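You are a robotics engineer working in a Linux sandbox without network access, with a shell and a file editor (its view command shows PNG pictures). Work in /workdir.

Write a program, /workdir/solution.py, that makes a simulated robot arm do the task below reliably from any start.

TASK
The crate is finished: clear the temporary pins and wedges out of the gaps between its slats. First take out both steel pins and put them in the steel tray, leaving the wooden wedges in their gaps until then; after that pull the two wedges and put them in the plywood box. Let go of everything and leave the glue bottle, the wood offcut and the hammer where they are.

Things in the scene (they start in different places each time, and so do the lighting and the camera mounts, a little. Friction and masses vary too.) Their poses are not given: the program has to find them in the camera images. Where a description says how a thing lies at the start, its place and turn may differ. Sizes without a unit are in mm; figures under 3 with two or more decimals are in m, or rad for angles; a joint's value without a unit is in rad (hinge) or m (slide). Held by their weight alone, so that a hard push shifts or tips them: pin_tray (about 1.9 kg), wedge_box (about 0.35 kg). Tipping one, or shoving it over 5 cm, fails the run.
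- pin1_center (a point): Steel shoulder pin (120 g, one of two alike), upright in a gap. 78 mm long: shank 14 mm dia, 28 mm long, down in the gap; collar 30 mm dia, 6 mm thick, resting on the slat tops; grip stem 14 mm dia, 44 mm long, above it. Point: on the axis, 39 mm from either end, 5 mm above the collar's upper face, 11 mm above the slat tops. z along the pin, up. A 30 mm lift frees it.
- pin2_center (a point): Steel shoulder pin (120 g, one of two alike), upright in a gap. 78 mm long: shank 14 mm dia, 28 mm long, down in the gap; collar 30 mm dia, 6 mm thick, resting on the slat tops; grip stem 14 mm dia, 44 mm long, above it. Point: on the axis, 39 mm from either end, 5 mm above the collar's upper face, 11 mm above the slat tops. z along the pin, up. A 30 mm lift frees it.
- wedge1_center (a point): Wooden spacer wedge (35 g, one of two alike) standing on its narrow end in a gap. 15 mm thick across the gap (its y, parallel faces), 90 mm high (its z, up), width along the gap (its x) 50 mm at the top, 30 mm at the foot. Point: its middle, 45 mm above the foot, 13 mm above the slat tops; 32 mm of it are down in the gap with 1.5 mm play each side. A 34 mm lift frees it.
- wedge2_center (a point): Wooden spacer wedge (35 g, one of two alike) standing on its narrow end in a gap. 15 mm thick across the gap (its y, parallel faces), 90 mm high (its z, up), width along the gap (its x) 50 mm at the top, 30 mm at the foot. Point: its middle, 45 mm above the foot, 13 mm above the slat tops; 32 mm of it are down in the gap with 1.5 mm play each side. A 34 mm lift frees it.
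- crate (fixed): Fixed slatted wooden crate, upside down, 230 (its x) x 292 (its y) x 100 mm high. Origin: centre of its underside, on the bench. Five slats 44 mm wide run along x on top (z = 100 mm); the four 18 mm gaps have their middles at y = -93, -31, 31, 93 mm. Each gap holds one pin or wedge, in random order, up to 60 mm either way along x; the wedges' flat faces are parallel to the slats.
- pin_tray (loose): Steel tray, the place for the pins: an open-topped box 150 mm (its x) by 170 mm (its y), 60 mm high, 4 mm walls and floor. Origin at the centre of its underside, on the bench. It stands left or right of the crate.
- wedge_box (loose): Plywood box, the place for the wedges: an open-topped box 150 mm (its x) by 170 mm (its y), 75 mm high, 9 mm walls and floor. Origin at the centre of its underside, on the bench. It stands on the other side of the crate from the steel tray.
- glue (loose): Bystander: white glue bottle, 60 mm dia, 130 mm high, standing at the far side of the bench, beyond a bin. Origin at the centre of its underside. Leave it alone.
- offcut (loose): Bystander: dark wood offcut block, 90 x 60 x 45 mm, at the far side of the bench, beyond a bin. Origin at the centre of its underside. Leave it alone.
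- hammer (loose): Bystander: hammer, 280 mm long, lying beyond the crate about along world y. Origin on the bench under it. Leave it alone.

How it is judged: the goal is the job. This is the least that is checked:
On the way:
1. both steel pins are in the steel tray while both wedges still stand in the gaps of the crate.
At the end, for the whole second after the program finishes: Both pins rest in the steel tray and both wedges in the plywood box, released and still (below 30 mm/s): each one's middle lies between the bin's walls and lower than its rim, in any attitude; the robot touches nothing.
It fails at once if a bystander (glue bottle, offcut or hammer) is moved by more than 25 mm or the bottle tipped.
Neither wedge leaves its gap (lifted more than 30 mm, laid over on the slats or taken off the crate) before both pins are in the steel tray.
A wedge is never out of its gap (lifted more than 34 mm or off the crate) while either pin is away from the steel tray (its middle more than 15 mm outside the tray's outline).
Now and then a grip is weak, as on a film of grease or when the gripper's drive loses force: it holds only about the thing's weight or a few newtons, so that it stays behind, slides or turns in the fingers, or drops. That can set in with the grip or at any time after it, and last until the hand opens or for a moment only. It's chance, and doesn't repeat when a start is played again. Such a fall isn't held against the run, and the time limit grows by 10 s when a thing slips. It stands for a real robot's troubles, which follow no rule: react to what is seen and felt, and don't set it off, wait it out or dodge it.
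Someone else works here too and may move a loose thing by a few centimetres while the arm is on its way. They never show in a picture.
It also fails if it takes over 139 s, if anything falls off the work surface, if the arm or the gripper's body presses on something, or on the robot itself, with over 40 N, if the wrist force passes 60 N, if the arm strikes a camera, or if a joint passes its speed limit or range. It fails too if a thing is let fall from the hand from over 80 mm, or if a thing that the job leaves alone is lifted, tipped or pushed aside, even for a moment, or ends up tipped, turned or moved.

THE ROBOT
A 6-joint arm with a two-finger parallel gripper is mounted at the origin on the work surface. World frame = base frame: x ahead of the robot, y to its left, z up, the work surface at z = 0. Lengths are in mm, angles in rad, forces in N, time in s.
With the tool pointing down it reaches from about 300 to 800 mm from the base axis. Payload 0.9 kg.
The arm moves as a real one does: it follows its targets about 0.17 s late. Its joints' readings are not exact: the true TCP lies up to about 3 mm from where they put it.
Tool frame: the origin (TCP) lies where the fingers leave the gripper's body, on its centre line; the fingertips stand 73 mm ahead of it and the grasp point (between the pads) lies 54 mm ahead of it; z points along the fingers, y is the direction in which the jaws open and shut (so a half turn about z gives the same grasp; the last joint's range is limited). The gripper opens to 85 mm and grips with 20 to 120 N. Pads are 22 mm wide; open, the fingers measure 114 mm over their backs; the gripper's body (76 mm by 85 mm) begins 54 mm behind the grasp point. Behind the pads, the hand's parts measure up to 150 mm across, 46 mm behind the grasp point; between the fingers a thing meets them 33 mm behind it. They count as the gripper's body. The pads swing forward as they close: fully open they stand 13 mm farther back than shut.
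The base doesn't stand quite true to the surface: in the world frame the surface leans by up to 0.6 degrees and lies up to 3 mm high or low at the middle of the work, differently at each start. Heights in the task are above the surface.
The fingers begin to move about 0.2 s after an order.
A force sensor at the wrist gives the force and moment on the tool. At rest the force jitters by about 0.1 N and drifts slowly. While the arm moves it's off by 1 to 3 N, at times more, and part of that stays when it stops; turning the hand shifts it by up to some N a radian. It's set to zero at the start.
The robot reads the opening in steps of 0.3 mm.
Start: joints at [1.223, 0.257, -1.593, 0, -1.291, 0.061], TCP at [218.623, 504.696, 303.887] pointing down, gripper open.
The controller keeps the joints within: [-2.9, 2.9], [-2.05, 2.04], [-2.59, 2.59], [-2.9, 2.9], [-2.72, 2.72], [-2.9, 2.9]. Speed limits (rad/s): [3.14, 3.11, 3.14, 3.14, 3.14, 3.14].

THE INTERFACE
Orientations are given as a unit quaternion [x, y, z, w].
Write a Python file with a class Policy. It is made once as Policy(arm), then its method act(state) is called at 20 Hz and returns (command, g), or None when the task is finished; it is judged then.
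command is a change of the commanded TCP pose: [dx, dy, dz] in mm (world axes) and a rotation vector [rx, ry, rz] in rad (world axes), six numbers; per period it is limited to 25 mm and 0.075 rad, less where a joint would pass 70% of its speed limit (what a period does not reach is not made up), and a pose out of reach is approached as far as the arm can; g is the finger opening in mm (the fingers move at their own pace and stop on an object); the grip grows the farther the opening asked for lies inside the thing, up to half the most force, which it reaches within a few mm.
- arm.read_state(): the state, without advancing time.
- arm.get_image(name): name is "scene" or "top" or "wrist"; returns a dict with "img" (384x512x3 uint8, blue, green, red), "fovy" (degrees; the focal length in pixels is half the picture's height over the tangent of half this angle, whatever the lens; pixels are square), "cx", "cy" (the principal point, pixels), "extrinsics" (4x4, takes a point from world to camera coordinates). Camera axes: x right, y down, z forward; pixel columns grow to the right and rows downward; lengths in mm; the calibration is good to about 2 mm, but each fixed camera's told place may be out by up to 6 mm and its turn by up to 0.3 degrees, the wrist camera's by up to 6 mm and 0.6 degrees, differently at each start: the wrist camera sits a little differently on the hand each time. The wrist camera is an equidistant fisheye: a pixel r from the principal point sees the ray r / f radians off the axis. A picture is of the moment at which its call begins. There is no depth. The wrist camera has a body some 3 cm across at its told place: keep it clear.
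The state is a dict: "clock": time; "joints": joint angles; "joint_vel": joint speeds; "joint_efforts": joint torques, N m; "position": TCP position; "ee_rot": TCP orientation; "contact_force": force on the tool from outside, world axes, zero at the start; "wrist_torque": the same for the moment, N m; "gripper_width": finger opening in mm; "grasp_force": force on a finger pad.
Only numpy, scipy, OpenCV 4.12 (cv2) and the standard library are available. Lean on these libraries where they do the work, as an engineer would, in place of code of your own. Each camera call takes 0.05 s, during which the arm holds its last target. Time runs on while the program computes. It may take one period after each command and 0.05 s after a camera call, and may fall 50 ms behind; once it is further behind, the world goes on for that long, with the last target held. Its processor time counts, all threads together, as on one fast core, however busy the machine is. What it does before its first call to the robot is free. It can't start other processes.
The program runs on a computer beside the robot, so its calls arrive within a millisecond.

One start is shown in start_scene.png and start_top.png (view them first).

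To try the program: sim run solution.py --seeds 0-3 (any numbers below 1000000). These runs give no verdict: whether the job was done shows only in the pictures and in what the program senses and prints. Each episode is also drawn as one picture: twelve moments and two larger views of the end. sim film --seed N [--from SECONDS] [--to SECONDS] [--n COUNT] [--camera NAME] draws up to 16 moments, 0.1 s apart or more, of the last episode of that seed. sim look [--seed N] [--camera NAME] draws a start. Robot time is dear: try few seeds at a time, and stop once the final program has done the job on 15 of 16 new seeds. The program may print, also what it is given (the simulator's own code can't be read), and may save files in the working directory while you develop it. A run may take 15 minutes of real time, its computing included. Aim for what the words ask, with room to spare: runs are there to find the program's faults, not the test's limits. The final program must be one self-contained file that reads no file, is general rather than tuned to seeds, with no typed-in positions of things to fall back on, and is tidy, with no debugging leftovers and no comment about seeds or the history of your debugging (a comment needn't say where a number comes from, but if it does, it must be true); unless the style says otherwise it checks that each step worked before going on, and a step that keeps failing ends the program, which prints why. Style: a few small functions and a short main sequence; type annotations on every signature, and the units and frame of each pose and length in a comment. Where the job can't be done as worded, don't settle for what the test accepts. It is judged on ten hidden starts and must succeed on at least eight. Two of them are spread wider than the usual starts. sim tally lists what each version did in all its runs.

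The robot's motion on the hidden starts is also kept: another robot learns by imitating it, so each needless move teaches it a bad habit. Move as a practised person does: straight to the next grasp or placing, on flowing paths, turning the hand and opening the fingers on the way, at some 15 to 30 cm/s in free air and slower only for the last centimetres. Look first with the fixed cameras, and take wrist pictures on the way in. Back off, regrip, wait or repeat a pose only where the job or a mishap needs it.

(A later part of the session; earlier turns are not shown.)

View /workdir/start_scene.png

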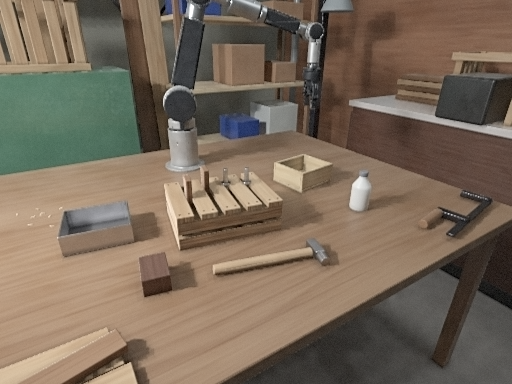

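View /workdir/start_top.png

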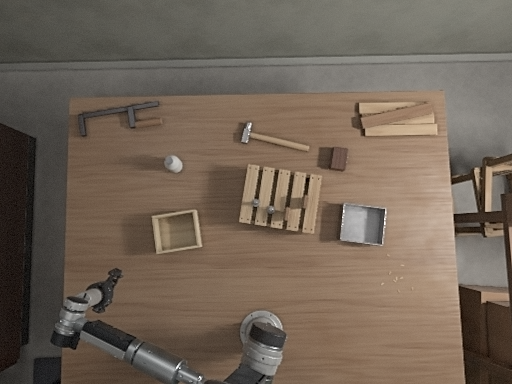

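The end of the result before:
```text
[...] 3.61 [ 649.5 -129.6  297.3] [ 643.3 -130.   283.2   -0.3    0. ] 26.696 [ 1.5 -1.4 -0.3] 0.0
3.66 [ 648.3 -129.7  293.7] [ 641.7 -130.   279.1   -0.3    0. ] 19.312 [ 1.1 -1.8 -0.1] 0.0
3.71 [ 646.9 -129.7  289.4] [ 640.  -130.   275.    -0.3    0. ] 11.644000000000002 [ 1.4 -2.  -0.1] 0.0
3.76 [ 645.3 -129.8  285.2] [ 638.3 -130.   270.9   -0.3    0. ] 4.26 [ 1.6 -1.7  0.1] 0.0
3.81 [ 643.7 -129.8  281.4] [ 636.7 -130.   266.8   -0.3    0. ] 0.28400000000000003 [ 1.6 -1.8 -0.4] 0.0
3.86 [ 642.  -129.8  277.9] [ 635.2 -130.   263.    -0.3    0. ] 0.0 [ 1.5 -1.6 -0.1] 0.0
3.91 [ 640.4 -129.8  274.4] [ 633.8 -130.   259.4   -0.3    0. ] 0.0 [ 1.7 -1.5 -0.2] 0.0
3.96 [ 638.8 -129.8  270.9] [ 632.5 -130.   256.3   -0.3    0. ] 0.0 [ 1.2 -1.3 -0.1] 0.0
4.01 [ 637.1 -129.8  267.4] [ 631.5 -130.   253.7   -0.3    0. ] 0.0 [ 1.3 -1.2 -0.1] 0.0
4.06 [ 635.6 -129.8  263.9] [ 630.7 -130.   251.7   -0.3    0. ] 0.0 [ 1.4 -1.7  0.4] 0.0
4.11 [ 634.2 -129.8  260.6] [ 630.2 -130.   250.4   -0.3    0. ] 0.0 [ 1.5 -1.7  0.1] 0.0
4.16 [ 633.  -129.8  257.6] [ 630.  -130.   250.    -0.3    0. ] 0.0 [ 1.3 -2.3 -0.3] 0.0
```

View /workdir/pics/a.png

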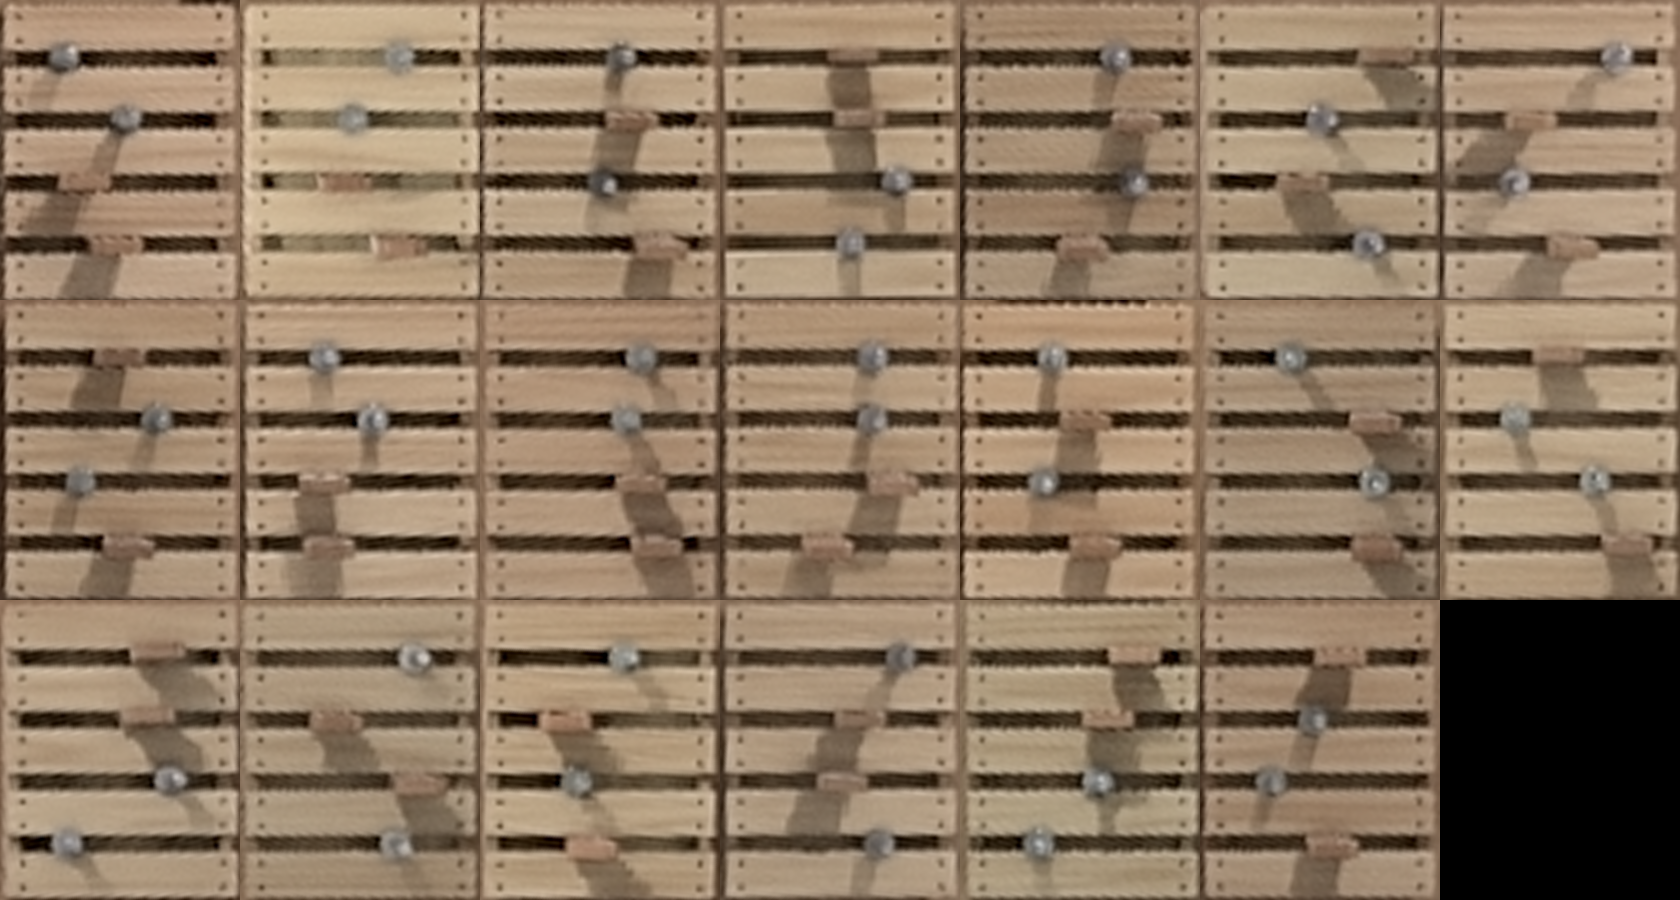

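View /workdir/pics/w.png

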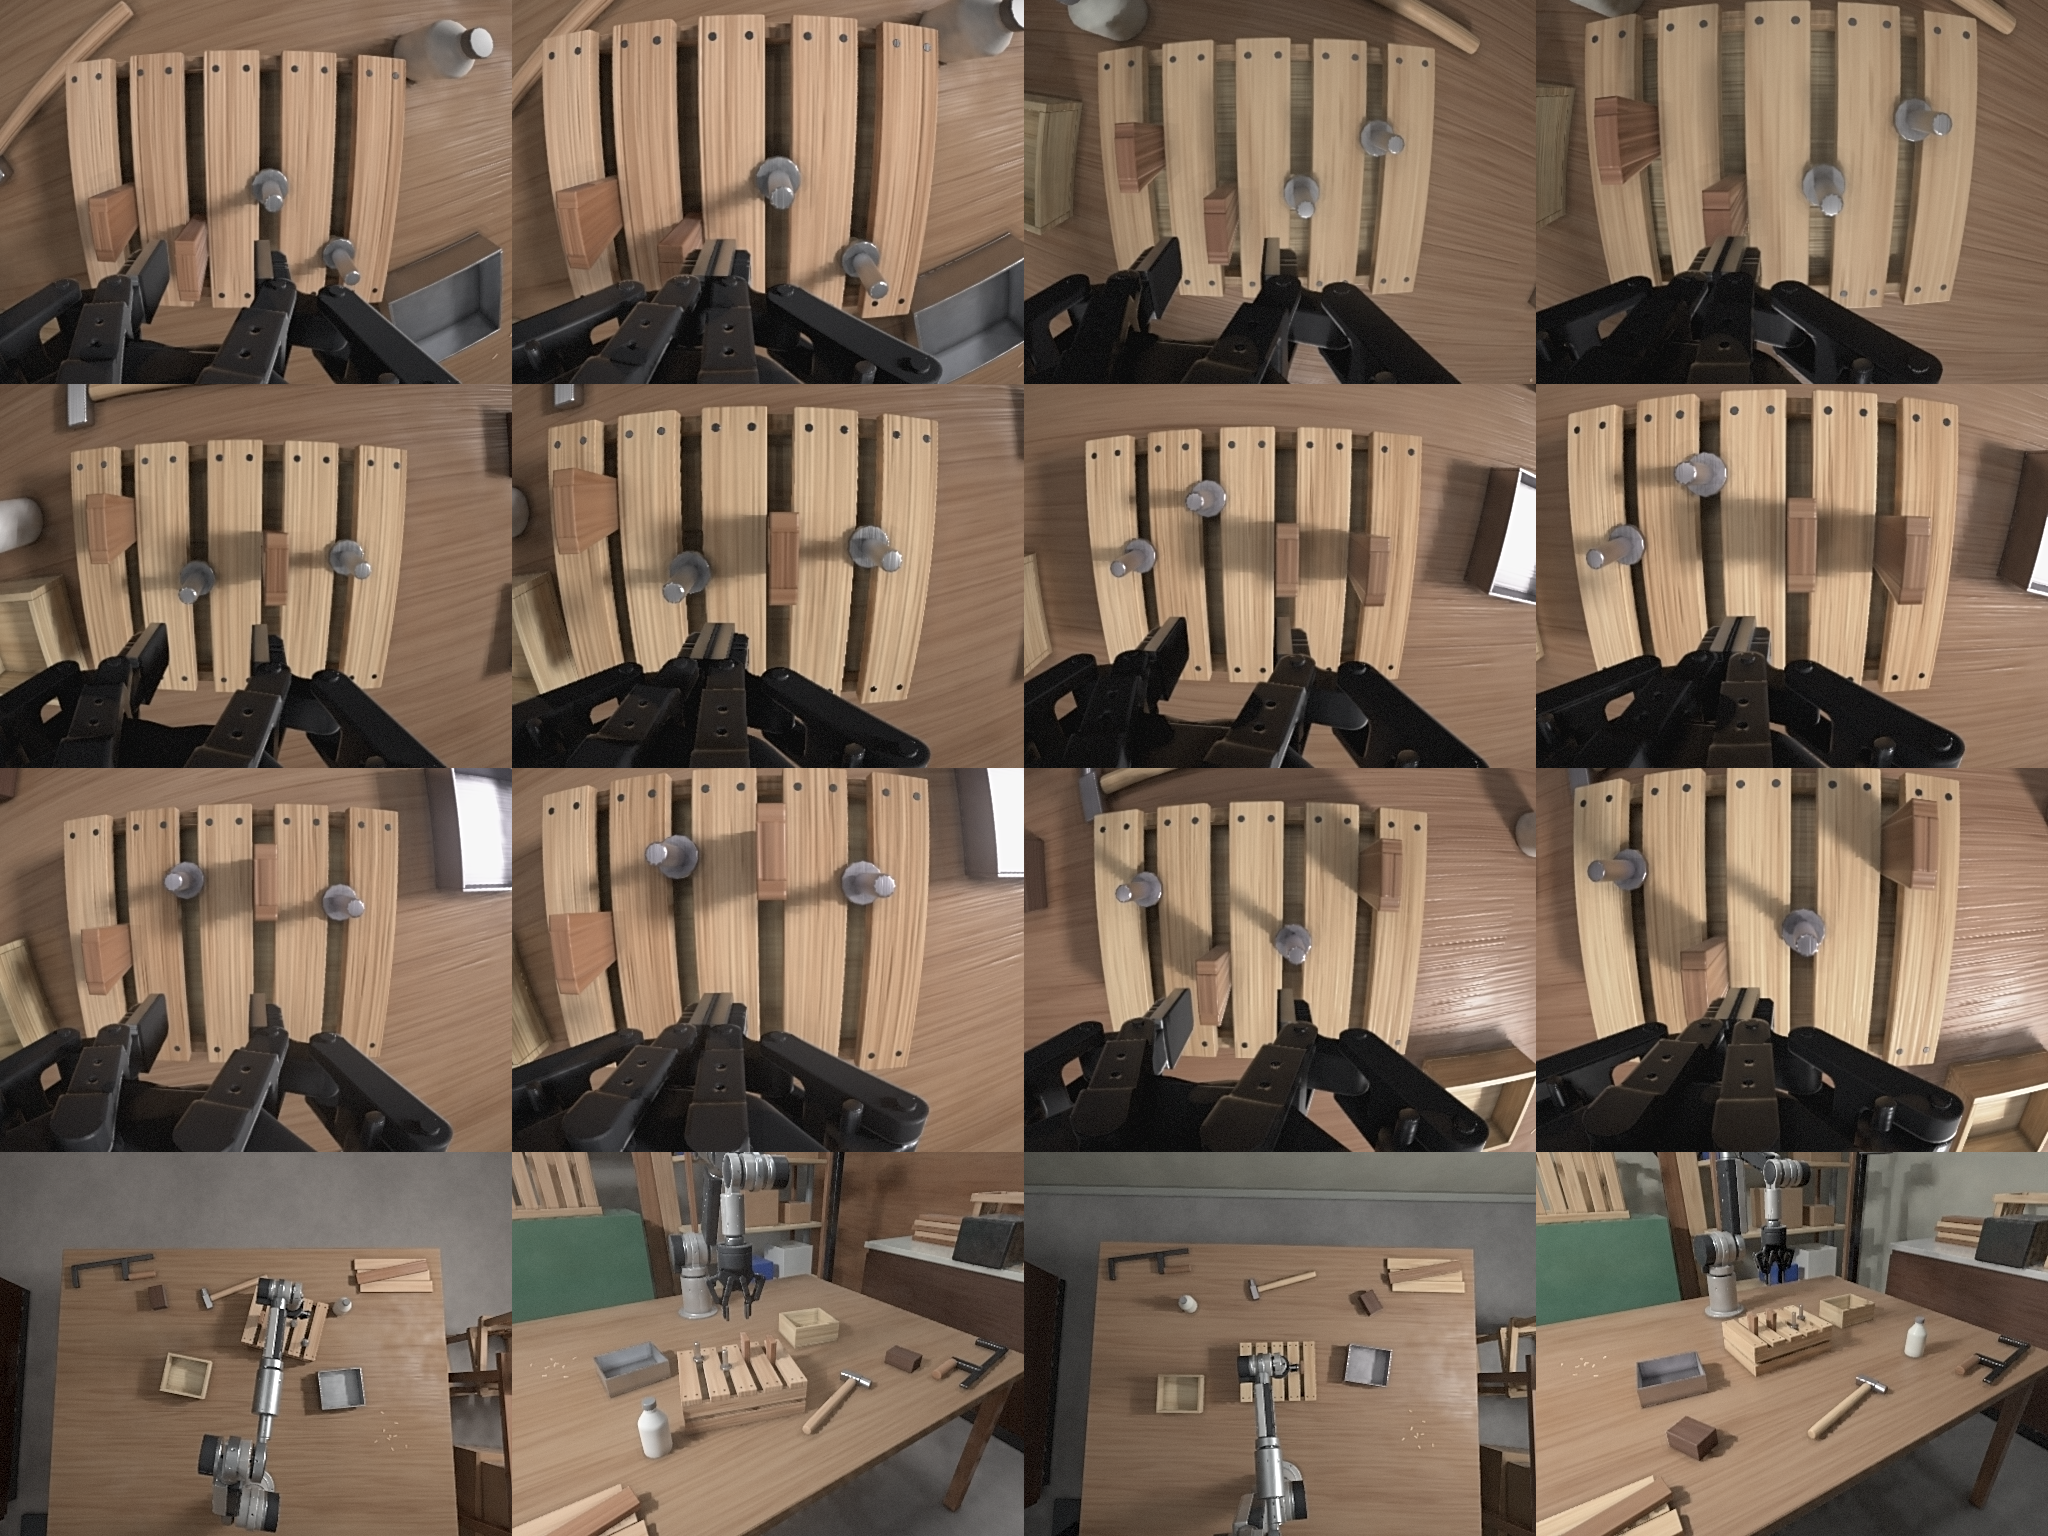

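```bash
cd /workdir; cat > vis.py <<'E'
from __future__ import annotations
from dataclasses import dataclass
from typing import Any, Callable, Iterable, NamedTuple
import cv2
import numpy as np
from scipy.spatial.transform import Rotation
cv2.setNumThreads(1)
Pose = np.ndarray

def rectangle(dx, dy, z, y=0.0):
    return np.array([[sx * dx / 2, y + sy * dy / 2, z] for sx in (-1, 1) for sy in (-1, 1)])
def cylinder(dia, *zs):
    a = np.linspace(0, 2 * np.pi, 16, endpoint=False)
    return np.vstack([np.c_[dia / 2 * np.cos(a), dia / 2 * np.sin(a), np.full(16, z)] for z in zs])
def to_world(pose, points):
    return Rotation.from_rotvec([0, 0, pose[3]]).apply(points) + pose[:3]

class Shape(NamedTuple):
    hulls: list
    tint: tuple = (0, 0, 0)
STEEL=(2.0,0,-2.0); RED=(1.5,-4.5,3.0)
CRATE=Shape([rectangle(230,44,100,y) for y in (-124,-62,0,62,124)])
TRAY=Shape([rectangle(150,170,60),rectangle(142,162,60)],STEEL)
BOX=Shape([rectangle(150,170,75),rectangle(132,152,75)])
PIN=Shape([cylinder(30,0,6),cylinder(14,6,50),cylinder(14,50)],STEEL)
WEDGE=Shape([np.vstack([rectangle(37,15,0),rectangle(50,15,58)]),rectangle(50,15,58)],RED)
PADS=Shape([np.array([[x,y,z] for x in(-11,11) for z in (-6,31.5)]) for y in(-42.7,42.7)],(-.1,-.1,-.1))

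class View:
    def __init__(self, shot, fisheye=False, shift=0):
        self.image = cv2.GaussianBlur(shot["img"], (0, 0), 0.8) if fisheye else shot["img"]
        self.fisheye = fisheye
        self.focal = len(self.image) / 2 / np.tan(np.radians(shot["fovy"]) / 2)
        self.centre = np.array([shot["cx"], shot["cy"]])
        E = np.asarray(shot["extrinsics"])
        self.axes = E[:3, :3]
        self.eye = shift - self.axes.T @ E[:3, 3]
    def project(self, points):
        rays = (points - self.eye) @ self.axes.T
        side = np.hypot(rays[:, 0], rays[:, 1]) + 1e-9
        scale = np.arctan2(side, rays[:, 2]) / side if self.fisheye else 1 / rays[:, 2]
        return self.centre + self.focal * rays[:, :2] * scale[:, None]
    def features(self, plane, half, step, tint):
        y, x = np.mgrid[-half[1]:half[1] + 1, -half[0]:half[0] + 1] * step
        px = self.project(to_world(plane, np.c_[x.ravel(), y.ravel(), np.zeros(x.size)]))
        px = px.reshape(*x.shape, 2).astype(np.float32)
        plan = np.log(cv2.remap(self.image, px, None, cv2.INTER_LINEAR, borderMode=cv2.BORDER_REPLICATE) + np.float32(10))
        gx, gy = cv2.Sobel(plan, -1, 1, 0), cv2.Sobel(plan, -1, 0, 1)
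        one=np.ones(3,np.float32)
        xx, yy, xy = (gx * gx)@one, (gy * gy)@one, (gx * gy)@one
        e = xx + yy + 0.5
        return np.dstack([(yy - xx) / e, -2 * xy / e, plan @ np.float32(tint)])

def template(outlines, radius):
    t = np.zeros((2 * radius + 1,) * 2 + (3,), np.float32)
    for o in outlines:
        hull = cv2.convexHull(np.rint((o + radius) * 16).astype(np.int32))[:, 0]
        cv2.fillConvexPoly(t, hull, (0, 0, 1), shift=4)
        for a, b in zip(hull, np.roll(hull, 1, 0)):
            angle = 2 * np.arctan2(b[1] - a[1], b[0] - a[0])
            cv2.line(t, a, b, (np.cos(angle), np.sin(angle), 1), shift=4)
    inside = t[..., 2].copy()
    around = cv2.dilate(inside, np.ones((9, 9))) - inside
    t /= np.hypot(t[..., 0], t[..., 1]).sum()
    t[..., 2] = inside / inside.sum() - around / around.sum()
    return t

def match(view, shape, guess, span, turns, step, lifts=(0,)):
    plane = guess + [0, 0, np.vstack(shape.hulls)[:, 2].mean(), 0]
    eye = Rotation.from_rotvec([0, 0, -guess[3]]).apply(view.eye - plane[:3])
    trials = [np.array([0, 0, l, t]) for l in lifts for t in turns]
    outs = []
    for tr in trials:
        rays = [to_world(guess - plane + tr, h) - eye for h in shape.hulls]
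        outs.append([(eye[:2] - r[:, :2] * eye[2] / r[:, 2:]) / step for r in rays])
    radius = int(max(np.abs(o).max() for os in outs for o in os)) + 6
    half = np.ceil(np.array(span) / step).astype(int)
    F = view.features(plane, half + radius, step, shape.tint)
    res=[]
    for tr, o in zip(trials, outs):
        _, s, _, at = cv2.minMaxLoc(cv2.matchTemplate(F, template(o, radius), cv2.TM_CCORR))
        res.append((s, np.r_[to_world(guess, np.r_[(at - half) * step, 0]), guess[3]] + tr))
    return max(res, key=lambda r: r[0])
def draw(im,view,shape,pose,k=1,col=(0,255,0)):
    for h in shape.hulls:
        w=to_world(pose,h); r=w-view.eye; idx=cv2.convexHull((r[:,:2]/r[:,2:]).astype(np.float32),returnPoints=False)[:,0]; w=w[idx]
        w=np.vstack([np.linspace(a,b,8) for a,b in zip(w,np.roll(w,-1,0))])
        cv2.polylines(im,[np.rint(((view.project(w)+.5)*k-.5)*16).astype(np.int32)],True,col,1,cv2.LINE_AA,4)
def grid(L,n):
    L=L+[L[0]*0]*(-len(L)%n)
    return np.vstack([np.hstack(L[i:i+n]) for i in range(0,len(L),n)])
def gp(st):
    R=Rotation.from_quat(st['ee_rot']).as_matrix(); return np.r_[st['position']+54*R[:,2],np.arctan2(R[1,0],R[0,0])]
E
cat > t1.py <<'E'
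from vis import *
import pickle,time
np.set_printoptions(suppress=True,precision=2,linewidth=200)
L=[];O=[];T=[]
for i in range(20):
    d=pickle.load(open(f"data/s{i}.pkl","rb")); v=View(d['wrist'],True); g=gp(d['state']); t=time.time()
    s,p=match(v,PADS,g,(10,10),[0],1,np.arange(-8,9,2.))
    s,p=match(v,PADS,p,(2,2),[0],.4,np.arange(-2,2.1,.5))
    o=to_world(np.r_[0,0,0,-g[3]],p[:3]-g[:3]);O.append(o); t1=time.time()-t
    im=cv2.resize(d['wrist']['img'],None,fx=2,fy=2); im=(255*(im/255)**.6).astype(np.uint8); draw(im,v,PADS,p,2); L.append(im[450:720,100:740])
    v=View(d['top']); im=cv2.resize(v.image,None,fx=4,fy=4)
    _,c=match(v,CRATE,np.array([530,0,0,0.]),(220,250),np.arange(-.7,.71,.07),4)
    _,c=match(v,CRATE,c,(8,8),np.arange(-.05,.051,.01),2)
    S=[]
    for y in(-93,-31,31,93):
        q=np.r_[to_world(c,[0,y,100]),c[3]]
        a=match(v,PIN,q,(75,2),[0],2);b=match(v,WEDGE,q,(75,2),[0],2); S.append((a[0],b[0]))
        draw(im,v,*((PIN,a[1]) if a[0]>b[0] else (WEDGE,b[1])),4)
    u=(v.project(c[None,:3])[0]*4).astype(int);T.append(im[u[1]-150:u[1]+150,u[0]-180:u[0]+180])
    print(i,round(s,2),o,round(t1,2),np.round(S,2).tolist())
print(np.mean(O,0),np.std(O,0))
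cv2.imwrite('pics/a.png',grid(L[:15],3));cv2.imwrite('pics/b.png',grid(T,5))
E
python3 t1.py
```

View /workdir/pics/a.png

View /workdir/pics/b.png

```text
0 0.77 [-0.6 -2.6  4.5] 0.11 [[0.76, 0.52], [0.61, 0.92], [0.18, 0.74], [0.16, 0.87]]
1 0.81 [-1.   3.8  3. ] 0.1 [[0.44, 0.72], [0.54, 0.71], [0.22, 0.66], [0.19, 0.5]]
2 0.69 [-1.8 -1.   0. ] 0.09 [[0.52, 0.77], [0.2, 0.93], [0.7, 0.69], [0.29, 0.37]]
3 0.75 [ 3.  -1.   5.5] 0.1 [[0.16, 0.8], [0.3, 0.8], [0.55, 0.71], [0.47, 0.74]]
4 0.67 [ 3.8 -0.6 -3. ] 0.1 [[0.58, 0.74], [0.14, 0.75], [0.67, 0.42], [0.13, 0.38]]
5 0.77 [ 6.6 -2.  -1.5] 0.1 [[0.17, 0.67], [0.61, 0.69], [0.13, 0.81], [0.67, 0.61]]
6 0.7 [ 2.  -2.4  5.5] 0.1 [[0.52, 0.8], [0.16, 0.79], [0.61, 0.83], [0.17, 0.53]]
7 0.78 [2.2 1.  4. ] 0.09 [[0.22, 0.82], [0.68, 0.91], [0.59, 0.7], [0.23, 0.35]]
8 0.71 [1.2 1.8 3.5] 0.09 [[0.71, 0.81], [0.69, 0.83], [0.14, 0.78], [0.19, 0.64]]
9 0.66 [ 2.2 -3.   4. ] 0.1 [[0.69, 0.84], [0.6, 0.82], [0.15, 0.86], [0.28, 0.87]]
10 0.68 [-1.   2.8 -0.5] 0.1 [[0.53, 0.85], [0.58, 0.81], [0.22, 0.3], [0.15, 0.33]]
11 0.71 [-2. -2.  0.] 0.1 [[0.63, 0.8], [0.16, 0.73], [0.85, 0.78], [0.16, 0.41]]
12 0.93 [3.6 0.4 5.5] 0.1 [[0.71, 0.98], [0.26, 0.68], [0.82, 0.26], [0.09, 0.43]]
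13 0.69 [ 2.  -3.4  3. ] 0.1 [[0.19, 0.82], [0.53, 0.8], [0.57, 0.92], [0.15, 0.81]]
14 0.66 [ 0. -2.  4.] 0.1 [[0.16, 0.57], [0.12, 0.66], [0.88, 0.74], [0.58, 0.81]]
15 0.72 [3.4 4.6 6. ] 0.1 [[0.73, 0.62], [0.1, 0.74], [0.15, 0.36], [0.7, 0.26]]
16 0.76 [-0.6  0.4  3.5] 0.1 [[0.65, 0.86], [0.25, 0.79], [0.76, 0.82], [0.21, 0.57]]
17 0.7 [6.2 0.4 6. ] 0.1 [[0.57, 0.78], [0.15, 0.88], [0.25, 0.81], [0.49, 0.45]]
18 0.72 [-0.6 -1.4  6.5] 0.1 [[0.25, 0.76], [0.19, 0.78], [0.73, 0.85], [0.63, 0.53]]
19 0.69 [1.2 2.4 2. ] 0.1 [[0.27, 0.86], [0.73, 0.84], [0.62, 0.59], [0.2, 0.36]]
[ 1.49 -0.19  3.08] [2.41 2.26 2.67]
```

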